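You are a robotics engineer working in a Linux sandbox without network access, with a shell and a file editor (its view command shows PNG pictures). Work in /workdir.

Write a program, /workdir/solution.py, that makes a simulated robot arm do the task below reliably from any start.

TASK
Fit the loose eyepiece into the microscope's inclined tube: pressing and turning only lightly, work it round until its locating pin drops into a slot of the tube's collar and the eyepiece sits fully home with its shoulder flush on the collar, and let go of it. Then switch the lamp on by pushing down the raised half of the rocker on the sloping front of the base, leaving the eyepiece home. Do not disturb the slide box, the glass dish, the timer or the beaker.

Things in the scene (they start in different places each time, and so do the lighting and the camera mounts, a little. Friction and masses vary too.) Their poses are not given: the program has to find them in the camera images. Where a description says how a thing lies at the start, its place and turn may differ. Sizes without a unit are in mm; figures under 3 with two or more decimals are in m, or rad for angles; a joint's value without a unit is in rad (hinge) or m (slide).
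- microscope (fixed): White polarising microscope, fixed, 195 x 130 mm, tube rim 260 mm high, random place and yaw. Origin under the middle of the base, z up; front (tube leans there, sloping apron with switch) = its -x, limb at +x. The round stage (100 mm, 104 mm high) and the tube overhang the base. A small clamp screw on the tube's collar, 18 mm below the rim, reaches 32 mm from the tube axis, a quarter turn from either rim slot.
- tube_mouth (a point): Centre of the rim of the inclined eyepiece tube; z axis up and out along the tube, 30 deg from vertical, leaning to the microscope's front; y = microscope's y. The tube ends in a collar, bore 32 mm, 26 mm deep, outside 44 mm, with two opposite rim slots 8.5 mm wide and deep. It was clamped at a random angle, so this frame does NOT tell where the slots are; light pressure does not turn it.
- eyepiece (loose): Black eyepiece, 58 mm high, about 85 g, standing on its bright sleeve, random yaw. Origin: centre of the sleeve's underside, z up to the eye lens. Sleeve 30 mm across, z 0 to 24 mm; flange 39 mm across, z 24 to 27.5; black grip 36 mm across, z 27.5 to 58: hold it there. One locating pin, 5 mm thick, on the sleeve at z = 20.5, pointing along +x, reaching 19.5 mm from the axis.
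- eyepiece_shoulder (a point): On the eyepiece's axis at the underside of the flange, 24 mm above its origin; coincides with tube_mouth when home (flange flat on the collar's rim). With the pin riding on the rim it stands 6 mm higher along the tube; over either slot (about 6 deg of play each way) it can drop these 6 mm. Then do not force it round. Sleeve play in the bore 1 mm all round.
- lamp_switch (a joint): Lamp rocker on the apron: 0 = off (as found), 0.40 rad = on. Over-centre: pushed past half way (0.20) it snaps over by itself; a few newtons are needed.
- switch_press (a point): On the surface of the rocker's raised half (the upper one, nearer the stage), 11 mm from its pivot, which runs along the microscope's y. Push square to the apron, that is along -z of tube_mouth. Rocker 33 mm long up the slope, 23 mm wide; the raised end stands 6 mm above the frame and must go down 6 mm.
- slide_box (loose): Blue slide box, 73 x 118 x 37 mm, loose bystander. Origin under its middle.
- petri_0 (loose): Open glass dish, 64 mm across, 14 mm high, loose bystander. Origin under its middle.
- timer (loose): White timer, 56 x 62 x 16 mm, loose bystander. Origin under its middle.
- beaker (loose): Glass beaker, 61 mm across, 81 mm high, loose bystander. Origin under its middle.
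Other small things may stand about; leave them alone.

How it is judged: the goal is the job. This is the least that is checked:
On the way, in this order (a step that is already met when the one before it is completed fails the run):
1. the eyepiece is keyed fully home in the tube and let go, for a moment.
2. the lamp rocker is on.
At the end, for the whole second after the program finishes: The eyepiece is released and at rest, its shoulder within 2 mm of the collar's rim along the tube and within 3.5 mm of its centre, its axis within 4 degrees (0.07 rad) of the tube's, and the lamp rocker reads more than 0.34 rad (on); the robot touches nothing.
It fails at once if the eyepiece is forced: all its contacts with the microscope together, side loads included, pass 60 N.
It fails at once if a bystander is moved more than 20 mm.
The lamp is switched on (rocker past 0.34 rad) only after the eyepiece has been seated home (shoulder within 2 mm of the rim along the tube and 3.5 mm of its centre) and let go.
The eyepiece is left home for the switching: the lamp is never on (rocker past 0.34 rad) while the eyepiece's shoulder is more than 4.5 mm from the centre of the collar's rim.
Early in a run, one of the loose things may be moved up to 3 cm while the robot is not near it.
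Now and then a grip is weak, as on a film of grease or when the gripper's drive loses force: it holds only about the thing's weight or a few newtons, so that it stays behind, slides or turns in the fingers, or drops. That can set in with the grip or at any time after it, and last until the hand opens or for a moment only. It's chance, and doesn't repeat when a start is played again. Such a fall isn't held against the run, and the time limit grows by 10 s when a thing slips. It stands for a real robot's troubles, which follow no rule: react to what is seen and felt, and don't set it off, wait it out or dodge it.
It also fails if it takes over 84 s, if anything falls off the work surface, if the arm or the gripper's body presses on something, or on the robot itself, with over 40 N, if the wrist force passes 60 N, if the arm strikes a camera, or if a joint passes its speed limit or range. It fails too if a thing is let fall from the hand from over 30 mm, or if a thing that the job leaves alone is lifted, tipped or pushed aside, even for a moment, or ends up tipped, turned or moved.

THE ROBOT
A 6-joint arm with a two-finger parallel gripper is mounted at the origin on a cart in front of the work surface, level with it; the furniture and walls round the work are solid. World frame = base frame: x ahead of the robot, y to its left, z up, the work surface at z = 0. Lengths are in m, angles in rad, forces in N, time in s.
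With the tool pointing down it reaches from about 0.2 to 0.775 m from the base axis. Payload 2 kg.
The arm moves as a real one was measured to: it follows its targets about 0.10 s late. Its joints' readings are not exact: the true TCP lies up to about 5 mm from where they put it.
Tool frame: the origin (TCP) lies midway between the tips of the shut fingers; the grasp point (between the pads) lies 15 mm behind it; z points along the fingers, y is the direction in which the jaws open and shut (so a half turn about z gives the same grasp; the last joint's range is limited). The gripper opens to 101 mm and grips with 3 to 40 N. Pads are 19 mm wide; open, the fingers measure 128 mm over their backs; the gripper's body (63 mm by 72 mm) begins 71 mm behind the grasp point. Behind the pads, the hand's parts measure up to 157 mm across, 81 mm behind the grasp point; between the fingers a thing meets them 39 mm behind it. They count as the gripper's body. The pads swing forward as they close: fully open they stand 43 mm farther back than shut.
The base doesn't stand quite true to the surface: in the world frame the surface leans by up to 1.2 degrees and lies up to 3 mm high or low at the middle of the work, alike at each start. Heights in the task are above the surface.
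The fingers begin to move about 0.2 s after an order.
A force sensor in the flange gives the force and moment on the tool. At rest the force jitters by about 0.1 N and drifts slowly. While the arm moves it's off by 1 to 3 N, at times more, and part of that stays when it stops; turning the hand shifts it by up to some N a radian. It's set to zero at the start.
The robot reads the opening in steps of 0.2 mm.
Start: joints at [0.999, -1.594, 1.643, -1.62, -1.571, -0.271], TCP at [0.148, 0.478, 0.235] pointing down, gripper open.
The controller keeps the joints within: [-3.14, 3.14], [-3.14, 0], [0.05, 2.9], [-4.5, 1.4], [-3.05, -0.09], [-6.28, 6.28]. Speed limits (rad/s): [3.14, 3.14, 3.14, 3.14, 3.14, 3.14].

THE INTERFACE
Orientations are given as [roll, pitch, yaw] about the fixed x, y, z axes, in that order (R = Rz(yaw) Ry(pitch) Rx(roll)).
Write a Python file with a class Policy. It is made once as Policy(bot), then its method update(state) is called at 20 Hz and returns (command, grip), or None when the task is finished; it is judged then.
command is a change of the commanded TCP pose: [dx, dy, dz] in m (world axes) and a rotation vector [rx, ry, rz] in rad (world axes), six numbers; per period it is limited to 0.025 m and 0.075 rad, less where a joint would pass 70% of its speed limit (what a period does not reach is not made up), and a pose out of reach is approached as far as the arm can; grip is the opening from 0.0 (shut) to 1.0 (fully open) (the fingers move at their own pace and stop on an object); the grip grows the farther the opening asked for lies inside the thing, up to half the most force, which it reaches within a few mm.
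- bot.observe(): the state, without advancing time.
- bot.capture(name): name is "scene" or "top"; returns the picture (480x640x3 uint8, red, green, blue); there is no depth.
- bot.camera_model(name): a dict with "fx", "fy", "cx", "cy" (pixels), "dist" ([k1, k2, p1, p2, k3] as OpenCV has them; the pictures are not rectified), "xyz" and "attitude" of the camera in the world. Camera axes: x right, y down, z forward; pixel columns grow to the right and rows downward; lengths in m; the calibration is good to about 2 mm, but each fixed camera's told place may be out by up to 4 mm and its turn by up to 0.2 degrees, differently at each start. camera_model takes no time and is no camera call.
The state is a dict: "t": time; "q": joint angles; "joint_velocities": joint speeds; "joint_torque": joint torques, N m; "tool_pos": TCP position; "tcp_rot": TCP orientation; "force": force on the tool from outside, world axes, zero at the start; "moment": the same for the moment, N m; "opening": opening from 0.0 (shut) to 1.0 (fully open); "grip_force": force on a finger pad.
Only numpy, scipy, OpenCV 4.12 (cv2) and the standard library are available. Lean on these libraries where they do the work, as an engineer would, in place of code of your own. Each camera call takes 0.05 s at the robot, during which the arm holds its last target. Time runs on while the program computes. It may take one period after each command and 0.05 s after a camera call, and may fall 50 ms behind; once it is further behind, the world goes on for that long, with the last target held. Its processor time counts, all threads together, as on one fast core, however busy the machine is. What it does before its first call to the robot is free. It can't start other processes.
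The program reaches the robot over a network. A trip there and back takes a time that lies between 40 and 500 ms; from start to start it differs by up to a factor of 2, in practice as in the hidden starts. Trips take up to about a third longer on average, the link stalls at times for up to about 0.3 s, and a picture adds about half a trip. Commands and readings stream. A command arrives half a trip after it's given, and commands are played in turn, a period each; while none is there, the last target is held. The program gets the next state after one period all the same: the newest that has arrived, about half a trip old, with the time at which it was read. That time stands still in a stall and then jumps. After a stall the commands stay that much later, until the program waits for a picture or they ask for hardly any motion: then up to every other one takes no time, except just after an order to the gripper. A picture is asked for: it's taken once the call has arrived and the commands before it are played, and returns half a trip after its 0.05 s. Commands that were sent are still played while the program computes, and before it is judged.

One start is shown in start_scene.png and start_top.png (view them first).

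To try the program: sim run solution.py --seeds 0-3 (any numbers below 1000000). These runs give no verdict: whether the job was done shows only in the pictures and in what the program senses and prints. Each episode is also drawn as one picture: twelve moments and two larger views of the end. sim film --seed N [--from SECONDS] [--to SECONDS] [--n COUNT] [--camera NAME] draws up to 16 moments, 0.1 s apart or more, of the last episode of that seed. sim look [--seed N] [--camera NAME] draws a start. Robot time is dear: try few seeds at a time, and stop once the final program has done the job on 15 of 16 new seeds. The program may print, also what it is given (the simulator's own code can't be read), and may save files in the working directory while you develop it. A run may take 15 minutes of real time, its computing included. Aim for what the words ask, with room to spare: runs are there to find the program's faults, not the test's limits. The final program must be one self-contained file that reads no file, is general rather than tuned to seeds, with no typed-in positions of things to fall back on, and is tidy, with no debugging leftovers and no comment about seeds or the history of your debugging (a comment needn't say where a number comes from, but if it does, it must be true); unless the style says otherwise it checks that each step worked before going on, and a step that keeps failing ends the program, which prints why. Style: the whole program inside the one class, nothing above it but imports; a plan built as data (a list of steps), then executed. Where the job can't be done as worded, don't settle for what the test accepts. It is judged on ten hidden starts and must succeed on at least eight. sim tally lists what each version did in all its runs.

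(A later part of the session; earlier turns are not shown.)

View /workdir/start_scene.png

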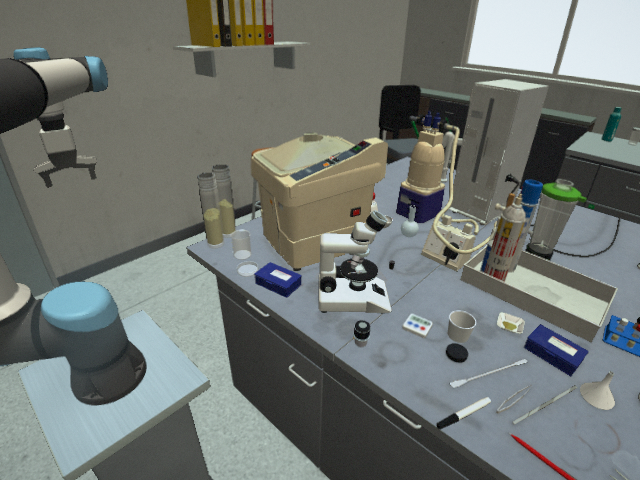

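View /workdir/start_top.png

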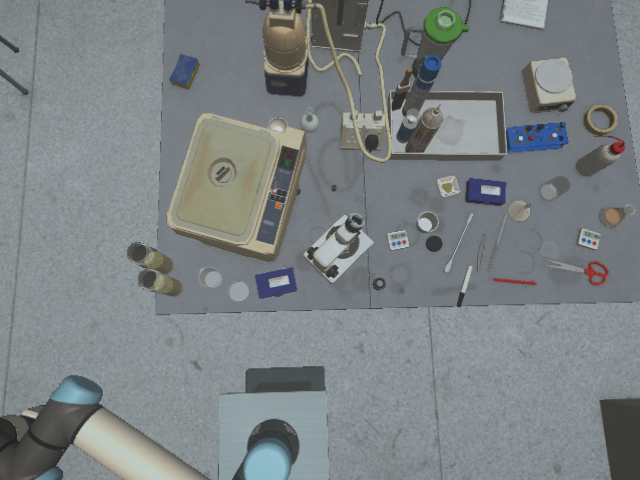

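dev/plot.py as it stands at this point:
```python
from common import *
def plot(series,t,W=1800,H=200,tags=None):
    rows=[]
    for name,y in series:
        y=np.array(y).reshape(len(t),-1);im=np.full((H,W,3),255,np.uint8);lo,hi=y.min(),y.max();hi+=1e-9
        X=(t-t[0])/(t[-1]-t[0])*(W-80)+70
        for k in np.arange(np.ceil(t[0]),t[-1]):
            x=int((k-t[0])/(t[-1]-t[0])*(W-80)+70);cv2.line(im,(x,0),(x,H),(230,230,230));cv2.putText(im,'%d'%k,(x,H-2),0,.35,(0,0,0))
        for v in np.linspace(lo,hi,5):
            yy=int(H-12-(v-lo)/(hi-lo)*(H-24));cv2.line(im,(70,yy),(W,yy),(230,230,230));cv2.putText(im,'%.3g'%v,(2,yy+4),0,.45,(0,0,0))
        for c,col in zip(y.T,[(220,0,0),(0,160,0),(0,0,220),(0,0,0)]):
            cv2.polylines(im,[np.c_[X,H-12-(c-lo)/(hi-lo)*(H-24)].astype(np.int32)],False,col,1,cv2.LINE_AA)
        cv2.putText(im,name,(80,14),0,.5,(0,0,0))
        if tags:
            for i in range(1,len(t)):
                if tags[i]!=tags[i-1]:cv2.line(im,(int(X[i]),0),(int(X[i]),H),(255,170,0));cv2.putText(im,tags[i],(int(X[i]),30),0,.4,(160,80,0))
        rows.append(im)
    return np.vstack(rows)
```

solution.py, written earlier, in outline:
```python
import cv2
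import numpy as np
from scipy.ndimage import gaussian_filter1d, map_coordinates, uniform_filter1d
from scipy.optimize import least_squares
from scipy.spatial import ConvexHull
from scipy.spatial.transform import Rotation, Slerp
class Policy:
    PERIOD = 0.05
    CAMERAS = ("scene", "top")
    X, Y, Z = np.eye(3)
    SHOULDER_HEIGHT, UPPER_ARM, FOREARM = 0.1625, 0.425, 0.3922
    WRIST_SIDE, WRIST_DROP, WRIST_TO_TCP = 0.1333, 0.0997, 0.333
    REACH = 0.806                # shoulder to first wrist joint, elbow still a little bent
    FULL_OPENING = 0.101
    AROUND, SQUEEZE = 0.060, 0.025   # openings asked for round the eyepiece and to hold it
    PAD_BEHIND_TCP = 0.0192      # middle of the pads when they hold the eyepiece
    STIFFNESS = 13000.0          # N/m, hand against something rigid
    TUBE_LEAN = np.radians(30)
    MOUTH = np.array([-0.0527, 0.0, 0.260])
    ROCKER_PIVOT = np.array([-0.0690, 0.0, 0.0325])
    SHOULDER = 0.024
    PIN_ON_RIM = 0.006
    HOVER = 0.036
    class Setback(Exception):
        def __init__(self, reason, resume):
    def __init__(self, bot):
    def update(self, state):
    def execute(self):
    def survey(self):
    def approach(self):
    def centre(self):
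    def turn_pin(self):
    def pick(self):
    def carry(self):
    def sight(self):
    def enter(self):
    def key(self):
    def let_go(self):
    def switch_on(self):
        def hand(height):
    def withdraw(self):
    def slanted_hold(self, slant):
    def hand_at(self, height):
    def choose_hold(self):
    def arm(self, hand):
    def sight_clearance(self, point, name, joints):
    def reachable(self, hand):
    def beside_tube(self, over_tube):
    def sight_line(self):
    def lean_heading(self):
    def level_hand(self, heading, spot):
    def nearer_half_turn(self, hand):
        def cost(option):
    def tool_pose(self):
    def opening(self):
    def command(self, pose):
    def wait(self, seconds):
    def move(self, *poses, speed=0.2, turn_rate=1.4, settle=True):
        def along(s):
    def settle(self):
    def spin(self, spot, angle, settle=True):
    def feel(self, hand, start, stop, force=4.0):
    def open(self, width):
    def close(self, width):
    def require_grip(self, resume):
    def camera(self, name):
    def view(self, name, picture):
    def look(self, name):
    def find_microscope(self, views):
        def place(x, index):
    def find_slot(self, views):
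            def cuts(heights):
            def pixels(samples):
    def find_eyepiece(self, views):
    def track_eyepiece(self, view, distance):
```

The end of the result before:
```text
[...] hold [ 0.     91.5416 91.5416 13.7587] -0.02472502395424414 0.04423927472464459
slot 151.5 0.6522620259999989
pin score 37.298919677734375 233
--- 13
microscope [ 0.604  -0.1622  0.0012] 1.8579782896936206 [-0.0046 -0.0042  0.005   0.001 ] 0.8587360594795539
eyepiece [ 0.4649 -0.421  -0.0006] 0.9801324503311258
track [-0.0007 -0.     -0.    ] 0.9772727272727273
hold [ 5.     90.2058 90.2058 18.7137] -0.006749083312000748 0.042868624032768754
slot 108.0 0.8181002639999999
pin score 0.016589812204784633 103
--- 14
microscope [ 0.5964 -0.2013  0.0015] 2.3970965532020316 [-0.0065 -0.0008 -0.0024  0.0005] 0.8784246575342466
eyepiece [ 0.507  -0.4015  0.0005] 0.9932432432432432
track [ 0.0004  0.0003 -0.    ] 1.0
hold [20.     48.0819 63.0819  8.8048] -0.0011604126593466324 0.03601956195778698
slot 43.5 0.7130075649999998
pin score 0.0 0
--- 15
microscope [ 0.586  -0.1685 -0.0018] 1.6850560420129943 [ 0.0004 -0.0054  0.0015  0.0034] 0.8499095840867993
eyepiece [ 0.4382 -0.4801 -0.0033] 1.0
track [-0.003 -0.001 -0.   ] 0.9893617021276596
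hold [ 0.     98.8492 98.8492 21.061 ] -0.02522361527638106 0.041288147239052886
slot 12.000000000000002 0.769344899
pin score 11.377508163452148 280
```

```bash
cd /workdir; cat > dev/wrap.txt <<'E'


import pickle as _pk
_Base = Policy
class _Bot:
    def __init__(s, bot, pol): s.b=bot; s.p=pol
    def camera_model(s,n): return s.b.camera_model(n)
    def observe(s): return s.b.observe()
    def capture(s,n):
        im=s.b.capture(n); _pk.dump(('pic',getattr(s.p,'step',''),n,im,s.p.state,s.p.target),s.p.f); s.p.f.flush(); return im
class Policy(_Base):
    def __init__(s,bot):
        key=int(bot.camera_model('top')['xyz'][0]*1e7); print('KEY',key)
        s.f=open('/workdir/data/log_%d.pkl'%key,'wb'); _pk.dump(('cams',{n:bot.camera_model(n) for n in('scene','top')}),s.f)
        super().__init__(_Bot(bot,s)); s.last=None; s.times=[]
    def update(s,st):
        r=super().update(st)
        if s.step!=s.last or r is None:
            s.last=s.step; s.times.append('%s@%.1f'%(s.step,st['t']))
            _pk.dump(('vars',s.step,{k:v for k,v in s.__dict__.items() if isinstance(v,(np.ndarray,float)) or k=='cameras'}),s.f)
        _pk.dump(('tick',s.step,st,s.target,s.grip),s.f); s.f.flush()
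        if r is None: print(' '.join(s.times))
        return r
#EXTRA
E
cat > dev/go.sh <<'E'
#!/bin/bash
cd /workdir; cat solution.py dev/wrap.txt $2 > dev/run.py
sim run dev/run.py --seeds $1 > dev/last.log
python3 - <<'P'
import re,os
t=open('/workdir/dev/last.log').read()
for s,k in re.findall(r'seed (\d+):.*?KEY (\d+)',t,re.S): os.replace(f'/workdir/data/log_{k}.pkl',f'/workdir/data/L{s}.pkl')
P
grep -v KEY dev/last.log
E
chmod +x dev/go.sh
cat >> dev/plot.py <<'E'
def readlog(s):
    f=open(f'/workdir/data/L{s}.pkl','rb');o=[]
    while 1:
        try:o.append(pickle.load(f))
        except Exception:return o
def plotlog(s,t0=0,t1=1e9,name='z',H=170):
    L=readlog(s);V=[l for l in L if l[0]=='vars'][-1][2];T=[l for l in L if l[0]=='tick' and t0<=l[2]['t']<=t1];B=V['tube'][:3,:3]
    t=np.array([l[2]['t'] for l in T]);g=lambda k:np.array([l[2][k] for l in T]);F=g('force')@B;M=g('moment')@B
    cmd=np.array([l[3][:3,3] for l in T]);p=(g('tool_pos')-g('tool_pos')[-1])@B*1000
    save(name,plot([('F',F-F[0]),('M',M-M[0]),('open',g('opening')*101),('gf',g('grip_force')),('lat',p[:,:2]),('ax',np.c_[p[:,2],(cmd-g('tool_pos')[-1])@B[:,2]*1000]),('q',g('q')[:,2:])],t,H=H,tags=[l[1] for l in T]))
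if __name__=='__main__':
    import sys;plotlog(int(sys.argv[1]),*map(float,sys.argv[2:4]))
E
dev/go.sh 0,9
```

```text
seed 0: ran (42.0 s, 0.93 s of it while the program computed)
  peaks (forces smoothed over 0.04 s; joint_speed as a share of its limit): {'wrist_N': 12.72, 'joint_speed': 0.49}
  printed:
    microscope [ 0.5802728  -0.21775802  0.00257169] 1.66203158885493 [-0.00055878 -0.00144072  0.00389268  0.0022921 ] 0.8258527827648114
    eyepiece [ 0.5131217  -0.49725231  0.00180616] 0.948051948051948
    track [ 1.69300029e-03  7.26902781e-04 -3.15504983e-06] 0.9213483146067416
    hold [ 0.         98.07516936 98.07516936 17.17120752] -0.005109747966167588 0.04672237733830381
    track [ 3.03068999e-03 -1.70534748e-02 -3.35659967e-06] 0.8021978021978022
    pin score 2.1491480470259283e-11 257
    jaws [-2.73961535e-03 -2.62744066e-03 -3.60436336e-06] 1.0
    pin score 16.905014038085938 264
    in hand [-0.65 -7.06  2.03  1.28  0.79 27.91] 0.8539325842696629
    pin score 86.28533840179443 319
    pin 5.567600313861911 1.6580627893946134
    enter (0, 0) None
    key 0.0 0.002695925130537455
    in tube [-0.00145636 -0.00124114 -0.000107  ] 0.7911392405063291
    home -0.00010699819898883082
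    switch 0.00878269648533216
    40.6 s: eyepiece home, lamp on
    survey@0.0 approach@5.1 centre@6.7 turn pin@10.8 pick@16.1 carry@19.9 sight@22.5 enter@25.8 key@29.1 let go@32.8 switch on@33.7 withdraw@39.3 withdraw@40.6
seed 9: ran (36.65 s, 0.55 s of it while the program computed)
  peaks (forces smoothed over 0.04 s; joint_speed as a share of its limit): {'wrist_N': 12.15, 'joint_speed': 0.52}
  printed:
    microscope [ 0.60328809 -0.21003336  0.0030408 ] 2.27211455032456 [-0.0092697   0.00109471  0.00708319 -0.00111204] 0.8769497400346621
    eyepiece [ 0.44079826 -0.41952418  0.00279262] 1.0
    track [ 2.61227581e-03  9.84810060e-04 -4.72719132e-06] 1.0
    hold [20.         51.94446974 66.94446974 10.80521395] -0.005104304939026916 0.03689149134587694
    track [ 1.90015363e-02  8.01033053e-03 -4.29452928e-06] 0.8876404494382022
    pin score 33.3201904296875 222
    in hand [-2.1  -1.47 -0.23 -0.45  1.93  5.78] 0.9333333333333333
    pin score 121.08406448364258 346
    pin 6.03883921190038 0.89884456477708
    enter (0, 0) None
    key 0.0 0.0005503893072478569
    in tube [-0.00119641 -0.00034727  0.0005358 ] 0.7297297297297297
    home 0.0005358028273928949
    switch 0.005855967605853492
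    35.2 s: eyepiece home, lamp on
    survey@0.0 approach@4.4 centre@6.0 turn pin@10.2 pick@11.8 carry@14.7 sight@16.9 enter@19.7 key@22.5 let go@26.8 switch on@27.7 withdraw@33.9 withdraw@35.2
seed 0 drawn, picture: /workdir/pics/film_20_0.png
seed 9 drawn, picture: /workdir/pics/film_20_9.png
2 run
```

View /workdir/pics/film_20_9.png

```bash
cd /workdir/dev; python3 - <<'E'
from plot import *
plotlog(0,25.8,33.8,'a',H=110);plotlog(0,37.5,39.4,'b',H=110);plotlog(9,19.7,27.8,'c',H=110);plotlog(9,31.5,34,'d',H=110)
r=lambda n:cv2.imread(f'../pics/{n}.png');k=lambda im:np.vstack([im[:220],im[330:440],im[550:660]])
cv2.imwrite('../pics/z.png',np.vstack([k(r(n)) for n in 'acbd']))
E
cat > show.py <<'E'
import sys;sys.path.insert(0,'/workdir')
from plot import *
import solution
def restore(s,step):
    L=readlog(s);P=solution.Policy(None);P.__dict__.update([l for l in L if l[0]=='vars' and l[1]==step][0][2])
    pics=[l for l in L if l[0]=='pic'];P.background={l[2]:l[3].astype(np.float32) for l in pics[:2]};return P,L,pics
def overlay(P,view,parts,pose,w=44,k=10):
    pt,n,new=P.outline(view,parts,pose);uv=P.project(view['camera'],pt@pose[:3,:3].T+pose[:3,3]);e,wt=P.edges(view,uv,n,new,1.5)
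    c=P.project(view['camera'],(pose@[0,0,.03,1])[:3]);im=crop(view['colour'].astype(np.uint8),c,w,w,k)
    for q,ee,ww in zip((uv-c+w/2)*k,(e-c+w/2)*k,wt):
        cv2.circle(im,tuple(np.round(q).astype(int)),1,(255,0,0),-1)
        if ww>.3:cv2.circle(im,tuple(np.round(ee).astype(int)),1,(0,255,0),-1)
    return im
if __name__=='__main__':
  ims=[]
  for s in map(int,sys.argv[1:]):
    P,L,pics=restore(s,'enter')
    for l in [l for l in pics if l[1]=='sight'][:4]:
        P.state=l[4];ims.append(overlay(P,P.view(l[2],l[3].astype(np.float32)),P.held_parts(P.hold),P.moved(P.tool_pose()@np.linalg.inv(P.hold),P.shift)))
  save('z2',tile(ims,4))
E
python3 show.py 0 9
```

View /workdir/pics/z.png

View /workdir/pics/z2.png

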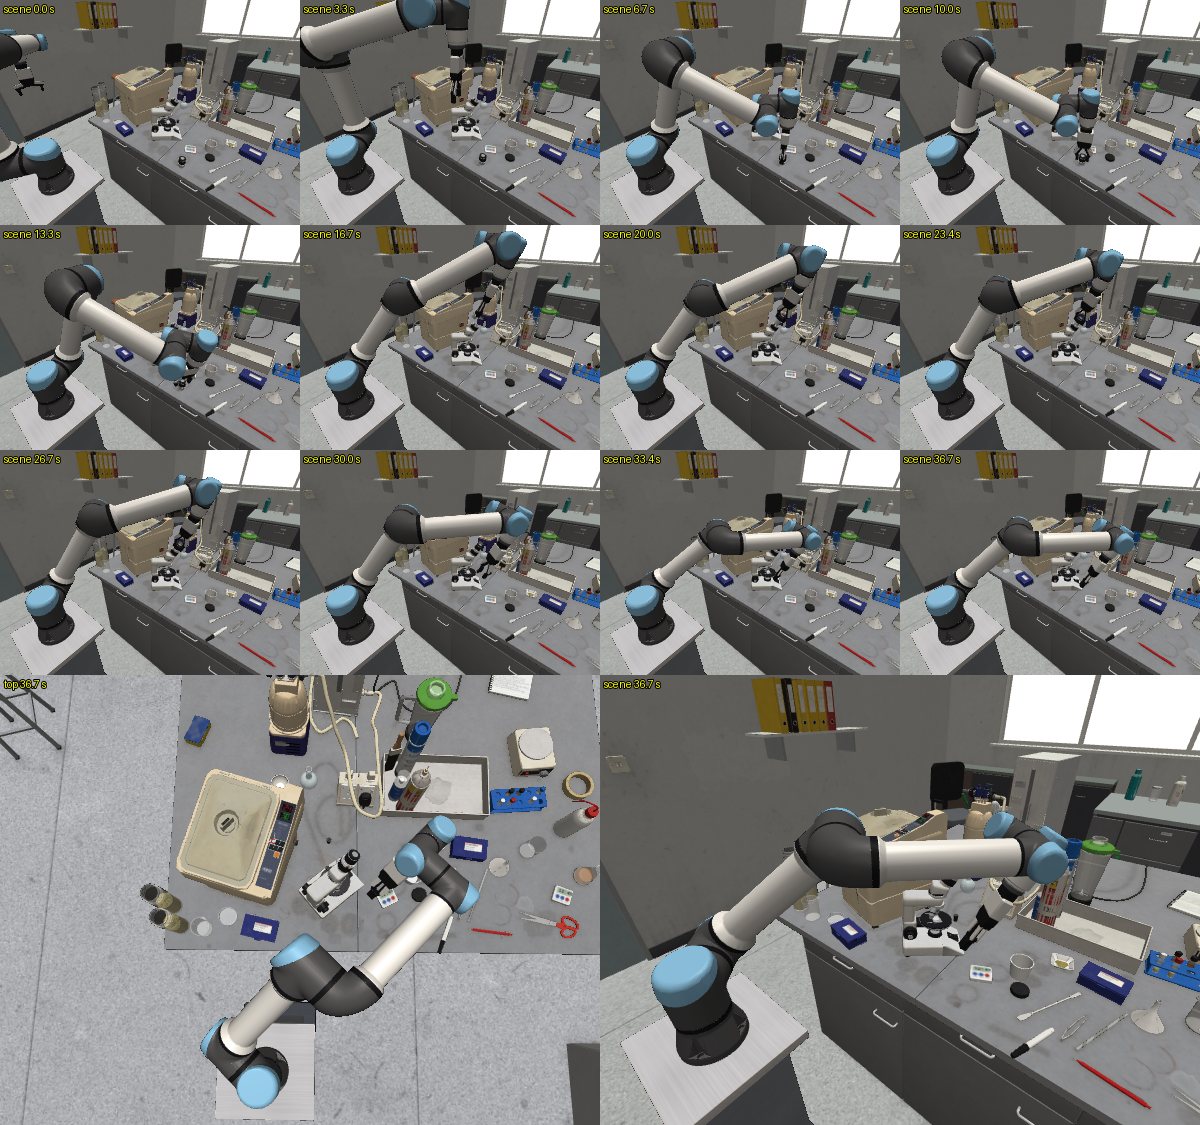

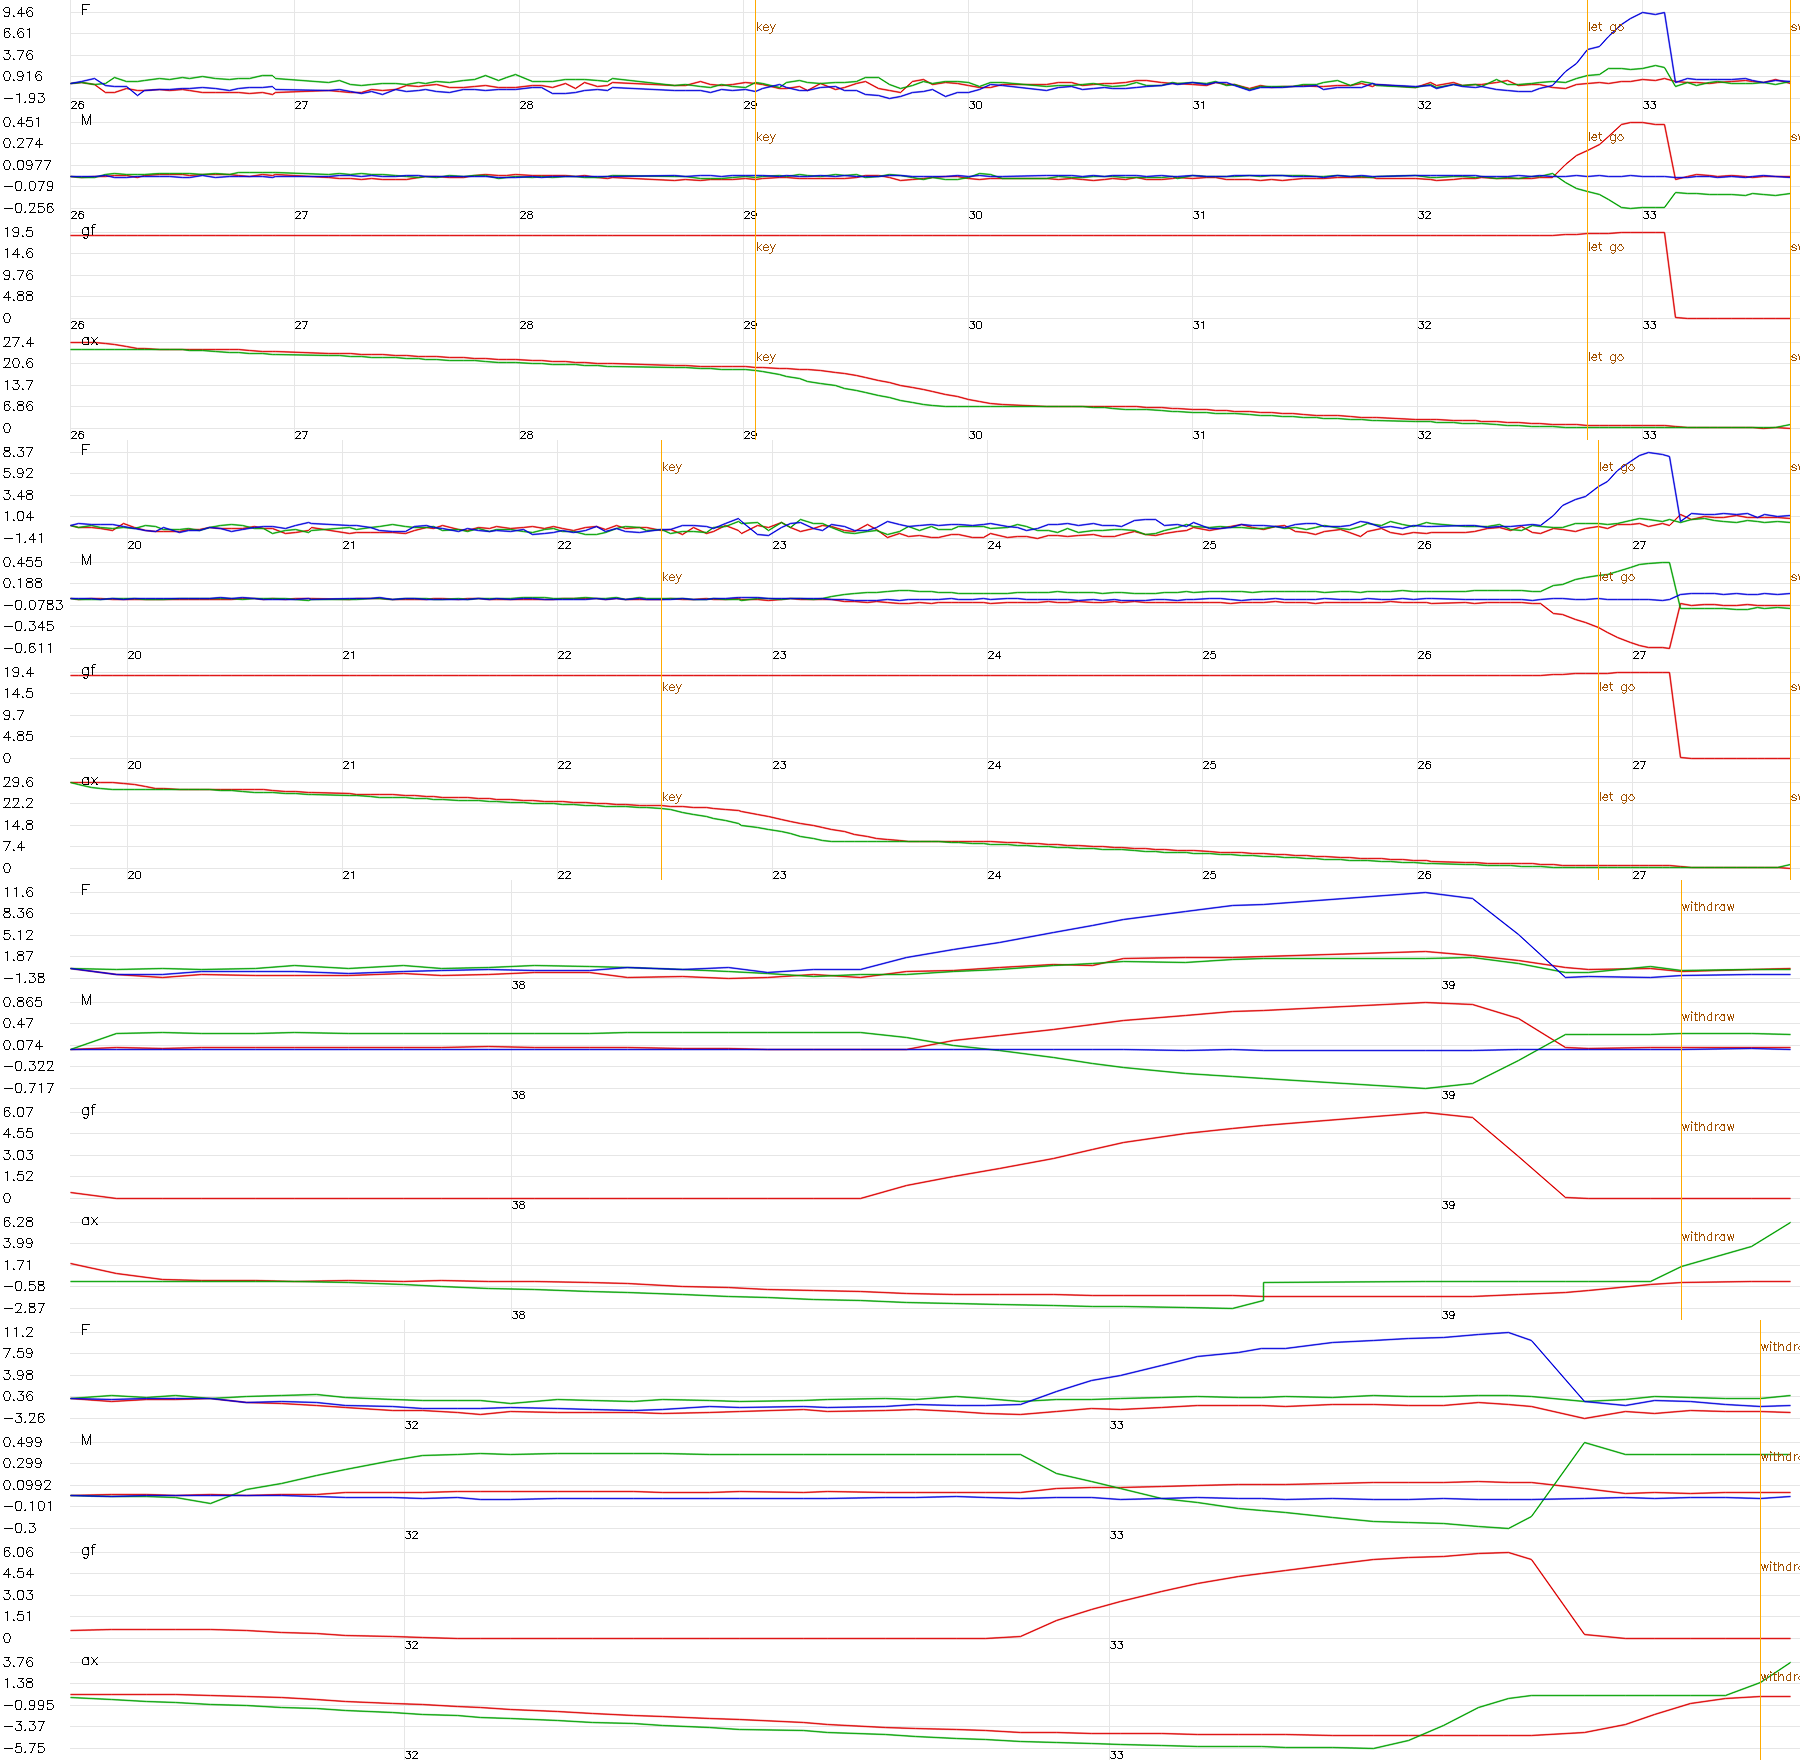

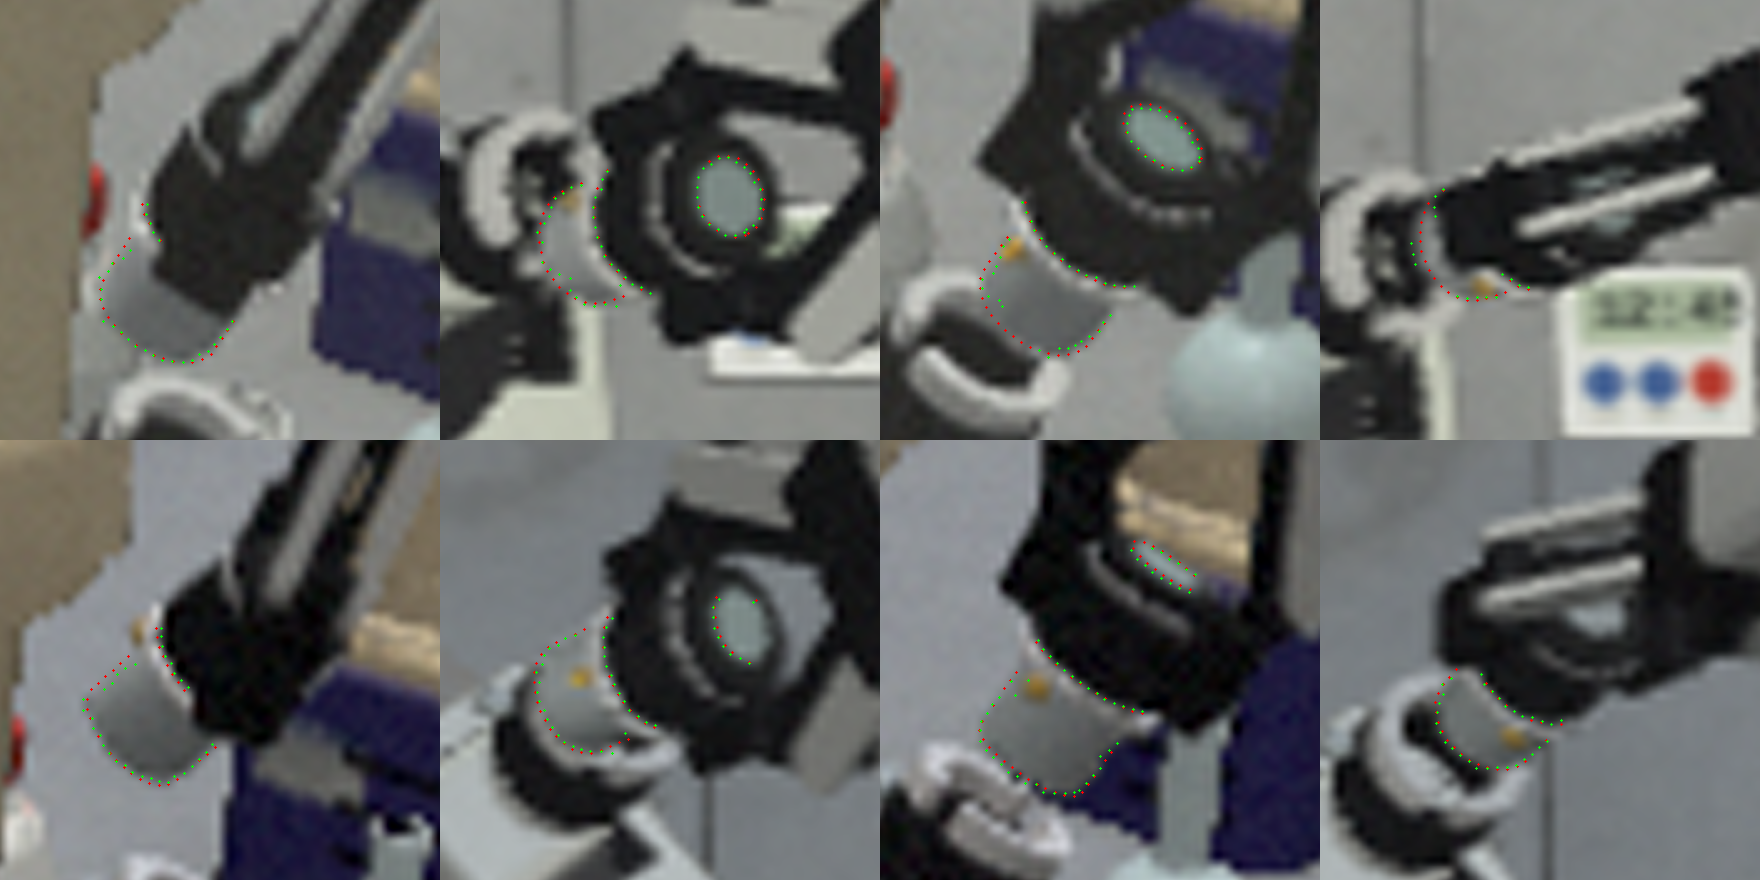

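```bash
cd /workdir/dev; python3 - <<'E'
from plot import *
np.set_printoptions(precision=2,suppress=True,linewidth=170)
for s,a,b in((0,36.7,38.7),(9,30.5,33.2)):
    L=readlog(s);V=[l for l in L if l[0]=='vars'][-1][2];B=V['tube'][:3,:3];M=V['microscope'];piv=M[:3,:3]@[-.069,0,.0325]+M[:3,3]-V['shift']
    for l in L:
        if l[0]=='tick' and a<l[2]['t']<b: print(round(l[2]['t'],2),(l[2]['tool_pos']-piv)@B*1000,l[2]['force']@B,l[2]['moment']@B,round(l[2]['grip_force'],2),round(l[2]['opening']*101,1))
E
cd ..; sim film --seed 0 --from 36.8 --to 40.6 --n 4
```

View /workdir/pics/film_20_0.png

```text
36.73 [17.78 78.31 39.67] [-10.09   2.43   0.73] [ 0.15  1.3  -0.09] 0.0 -0.0
36.77 [17.32 71.08 37.62] [-8.82  1.99  2.65] [ 0.08  1.26 -0.08] 0.0 -0.0
36.82 [16.98 59.47 34.84] [-10.5    0.88   2.85] [ 0.03  1.24 -0.09] 0.0 -0.0
36.88 [16.87 45.6  31.8 ] [-10.31   2.22   2.57] [-0.04  1.24 -0.09] 0.0 -0.0
36.93 [16.89 32.74 28.98] [-8.07  0.53  0.56] [-0.06  1.21 -0.08] 0.0 -0.0
36.98 [16.93 24.69 27.21] [-9.17  0.1   2.24] [-0.08  1.23 -0.09] 0.0 -0.0
37.03 [16.98 15.32 25.14] [-11.36  -0.41   2.42] [-0.11  1.26 -0.1 ] 0.0 -0.0
37.08 [17.01 10.04 23.97] [-9.51  1.15  3.25] [-0.09  1.21 -0.08] 0.0 -0.0
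37.13 [17.07  4.68 22.84] [-10.24   0.91   2.59] [-0.1   1.22 -0.09] 0.0 -0.0
37.18 [17.08  1.97 22.24] [-10.03   0.7    2.49] [-0.09  1.24 -0.09] 0.0 -0.0
37.23 [17.03  0.83 21.88] [-10.38   1.01   3.34] [-0.05  1.25 -0.1 ] 0.0 -0.0
37.27 [17.01  0.32 21.37] [-10.2    0.89   3.42] [-0.02  1.25 -0.09] 0.0 -0.0
37.32 [16.98  0.09 20.21] [-10.4    1.68   3.11] [ 0.03  1.24 -0.09] 0.0 -0.0
37.37 [16.97  0.01 18.38] [-9.31  0.63  3.44] [-0.01  1.24 -0.09] 0.0 -0.0
37.42 [16.98 -0.01 16.13] [-9.72  0.55  2.53] [ 0.    1.25 -0.09] 0.0 -0.0
37.47 [17.06 -0.02 13.87] [-5.    1.69  5.96] [ 0.12 -0.34 -0.08] 2.12 0.0
37.52 [17.22 -0.06 11.87] [-9.35  1.35  3.03] [-0.01  0.95 -0.08] 0.37 0.0
37.58 [17.1  -0.02 10.76] [-10.16   1.26   2.16] [ 0.02  1.24 -0.09] 0.0 -0.0
37.62 [17.07  0.02 10.21] [-10.7    1.47   2.21] [ 0.    1.25 -0.1 ] 0.0 -0.0
37.67 [17.05  0.02 10.06] [-10.14   1.31   2.59] [ 0.03  1.25 -0.1 ] 0.0 -0.0
37.73 [17.02  0.01 10.01] [-10.3    1.38   2.68] [ 0.02  1.25 -0.09] 0.0 -0.0
37.77 [17.03 -0.   10.  ] [-10.35   1.87   2.65] [ 0.03  1.25 -0.1 ] 0.0 -0.0
37.83 [17.01 -0.   10.  ] [-10.33   1.35   2.35] [ 0.03  1.24 -0.1 ] 0.0 -0.0
37.88 [17.01 -0.   10.  ] [-10.1    1.87   2.62] [ 0.02  1.24 -0.09] 0.0 -0.0
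37.92 [17.01  0.   10.  ] [-10.4    1.36   2.79] [ 0.03  1.25 -0.09] 0.0 -0.0
37.98 [17.    0.01 10.  ] [-10.17   1.53   2.95] [ 0.03  1.24 -0.09] 0.0 -0.0
38.02 [17.    0.    9.97] [-9.83  1.83  2.84] [ 0.03  1.24 -0.1 ] 0.0 -0.0
38.08 [17.   -0.    9.84] [-9.91  1.73  2.76] [ 0.03  1.25 -0.1 ] 0.0 -0.0
38.12 [17.   -0.    9.69] [-10.62   1.57   3.24] [ 0.02  1.26 -0.1 ] 0.0 -0.0
38.18 [17.    0.    9.47] [-10.5    1.31   2.93] [ 0.01  1.26 -0.09] 0.0 -0.0
38.23 [17.01  0.01  9.27] [-10.73   0.92   3.25] [-0.    1.26 -0.09] 0.0 -0.0
38.27 [17.01  0.    9.14] [-10.66   0.66   2.54] [-0.01  1.26 -0.1 ] 0.0 -0.0
38.33 [17.01 -0.    9.  ] [-10.18   0.2    2.89] [-0.01  1.25 -0.09] 0.0 -0.0
38.38 [17.01  0.    8.83] [-10.64   0.53   2.95] [-0.01  1.25 -0.09] 0.0 -0.0
38.42 [17.01 -0.    8.66] [-9.78  0.47  4.74] [-0.01  1.17 -0.09] 0.87 0.0
38.48 [17.   -0.03  8.61] [-9.58  0.95  5.98] [ 0.16  1.02 -0.1 ] 1.49 0.0
38.52 [16.99 -0.04  8.59] [-9.1   1.18  7.  ] [ 0.25  0.92 -0.1 ] 2.07 0.0
38.58 [16.99 -0.05  8.54] [-8.66  1.81  8.48] [ 0.35  0.8  -0.1 ] 2.81 0.0
38.62 [16.98 -0.06  8.5 ] [-8.88  2.14  9.51] [ 0.45  0.69 -0.1 ] 3.41 0.0
38.66 [16.97 -0.06  8.46] [-7.82  2.48 10.43] [ 0.53  0.61 -0.1 ] 3.89 0.0
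30.52 [16.96 60.89 34.84] [ 1.08  4.87 -0.99] [0.02 0.94 0.06] 0.0 -0.0
30.57 [16.86 48.97 32.27] [ 0.84  4.57 -1.18] [-0.01  0.93  0.07] 0.0 -0.0
30.62 [16.88 37.51 29.86] [ 0.4   1.97 -1.75] [-0.07  0.93  0.07] 0.0 -0.0
30.67 [16.93 28.86 28.03] [ 0.17  2.49 -2.32] [-0.1   0.92  0.07] 0.0 -0.0
30.73 [16.99 18.56 25.85] [ 0.58  2.38 -1.31] [-0.12  0.9   0.07] 0.0 -0.0
30.77 [17.05 11.56 24.4 ] [ 1.26  1.86 -0.98] [-0.11  0.91  0.05] 0.0 -0.0
30.82 [17.07  6.32 23.23] [ 0.61  1.81 -0.64] [-0.1   0.91  0.05] 0.0 -0.0
30.88 [17.08  2.82 22.45] [ 1.21  3.5  -0.81] [-0.12  0.91  0.07] 0.0 -0.0
30.93 [17.02  0.95 21.9 ] [ 0.43  3.12 -1.05] [-0.09  0.91  0.07] 0.0 -0.0
30.98 [17.    0.19 20.86] [ 0.85  2.56 -1.63] [-0.02  0.93  0.06] 0.0 -0.0
31.02 [16.94  0.03 19.67] [ 1.41  3.01 -1.58] [-0.    0.93  0.06] 0.0 -0.0
31.07 [16.94 -0.03 17.65] [ 1.35  3.67 -0.15] [-0.02  0.91  0.06] 0.0 -0.0
31.12 [16.96 -0.03 15.35] [ 0.57  4.13 -0.89] [-0.    0.91  0.06] 0.0 -0.0
31.16 [16.99 -0.02 13.85] [ 1.65  4.66 -1.69] [-0.    0.92  0.07] 0.0 -0.0
31.23 [17.08 -0.02 11.51] [4.76 3.51 1.08] [ 0.05 -0.09  0.06] 1.7 0.0
31.27 [17.3  -0.03 10.73] [3.66 3.59 0.35] [0.07 0.16 0.06] 1.12 0.0
31.32 [17.25 -0.06 10.42] [ 3.45  3.77 -0.01] [0.02 0.37 0.06] 0.81 0.0
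31.38 [17.2  -0.05 10.24] [ 2.76  3.99 -0.13] [0.   0.47 0.08] 0.66 0.0
31.43 [17.15 -0.05 10.16] [ 3.2   4.11 -0.04] [-0.01  0.52  0.08] 0.59 0.0
31.48 [17.14 -0.05 10.12] [ 2.84  4.19 -0.28] [-0.02  0.54  0.07] 0.57 0.0
31.52 [17.13 -0.05 10.11] [ 3.22  3.95 -0.12] [-0.03  0.53  0.08] 0.56 0.0
31.58 [17.13 -0.05 10.11] [ 2.8   4.45 -0.34] [-0.01  0.52  0.08] 0.57 0.0
31.63 [17.13 -0.06 10.11] [ 3.13  4.1  -0.16] [-0.02  0.52  0.08] 0.57 0.0
31.68 [17.13 -0.05 10.11] [ 3.04  4.55 -0.15] [-0.02  0.51  0.08] 0.57 0.0
31.73 [17.13 -0.05 10.07] [ 3.27  3.99 -0.02] [-0.02  0.47  0.08] 0.6 0.0
31.77 [17.11 -0.06  9.94] [ 2.54  4.24 -0.7 ] [-0.02  0.59  0.08] 0.49 0.0
31.82 [17.09 -0.04  9.75] [ 2.34  4.4  -0.62] [-0.02  0.65  0.08] 0.4 0.0
31.88 [17.08 -0.04  9.55] [ 2.04  4.57 -0.78] [-0.01  0.72  0.08] 0.3 0.0
31.92 [17.07 -0.03  9.38] [ 1.71  4.16 -1.22] [0.   0.78 0.07] 0.21 -0.0
31.98 [17.04 -0.02  9.12] [ 1.26  3.87 -1.45] [0.   0.86 0.07] 0.09 -0.0
32.02 [17.03 -0.03  8.98] [ 1.19  3.63 -1.83] [0.   0.9  0.06] 0.03 -0.0
32.08 [17.01 -0.01  8.79] [ 0.94  3.68 -1.8 ] [0.01 0.91 0.07] 0.0 -0.0
32.11 [17.   -0.01  8.66] [ 0.62  3.68 -1.83] [0.01 0.92 0.05] 0.0 -0.0
32.15 [17.01 -0.01  8.51] [ 1.02  3.1  -1.67] [0.01 0.92 0.05] 0.0 -0.0
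32.22 [17.   -0.01  8.25] [ 0.94  3.74 -1.84] [0.01 0.93 0.06] 0.0 -0.0
32.27 [17.01 -0.01  8.05] [ 0.94  3.6  -1.95] [0.02 0.92 0.06] 0.0 -0.0
32.33 [17.01 -0.01  7.84] [ 0.89  3.44 -2.16] [0.01 0.92 0.05] 0.0 -0.0
32.37 [17.01 -0.02  7.7 ] [ 0.78  3.75 -2.01] [0.01 0.92 0.06] 0.0 -0.0
32.43 [17.   -0.01  7.5 ] [ 0.97  3.57 -1.38] [0.01 0.92 0.06] 0.0 -0.0
32.48 [17.   -0.01  7.34] [ 1.01  3.55 -1.63] [0.01 0.91 0.06] 0.0 -0.0
32.48 [17.   -0.01  7.34] [ 1.01  3.55 -1.63] [0.01 0.91 0.06] 0.0 -0.0
32.57 [17.01 -0.01  6.98] [ 1.4   3.62 -1.39] [0.   0.92 0.06] 0.0 -0.0
32.6 [17.01 -0.01  6.85] [ 1.09  3.86 -1.61] [0.01 0.91 0.06] 0.0 -0.0
32.68 [17.01 -0.01  6.53] [ 1.22  3.9  -1.36] [0.   0.92 0.07] 0.0 -0.0
32.73 [17.01 -0.01  6.4 ] [ 1.38  3.76 -1.16] [0.   0.92 0.07] 0.0 -0.0
32.78 [17.01 -0.01  6.28] [ 1.03  4.28 -1.3 ] [0.   0.92 0.07] 0.0 -0.0
32.83 [17.   -0.02  6.15] [ 0.67  3.93 -1.28] [0.   0.92 0.07] 0.0 -0.0
32.88 [17.   -0.01  5.97] [ 0.56  3.47 -1.12] [0.   0.91 0.06] 0.12 -0.0
32.92 [16.99 -0.01  5.9 ] [1.06 3.84 1.08] [0.04 0.74 0.06] 1.22 0.0
32.98 [17.   -0.02  5.84] [1.6  3.87 2.97] [0.05 0.66 0.06] 1.99 0.0
33.02 [16.99 -0.02  5.8 ] [1.38 3.97 3.77] [0.05 0.6  0.05] 2.55 0.0
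33.08 [17.   -0.02  5.76] [1.8  4.2  5.51] [0.06 0.51 0.05] 3.31 0.0
33.12 [16.99 -0.02  5.72] [2.09 4.29 6.95] [0.07 0.47 0.07] 3.81 0.0
33.18 [16.99 -0.01  5.69] [2.01 4.21 7.68] [0.08 0.42 0.06] 4.32 0.0
picture: /workdir/pics/part_1_0.png
```

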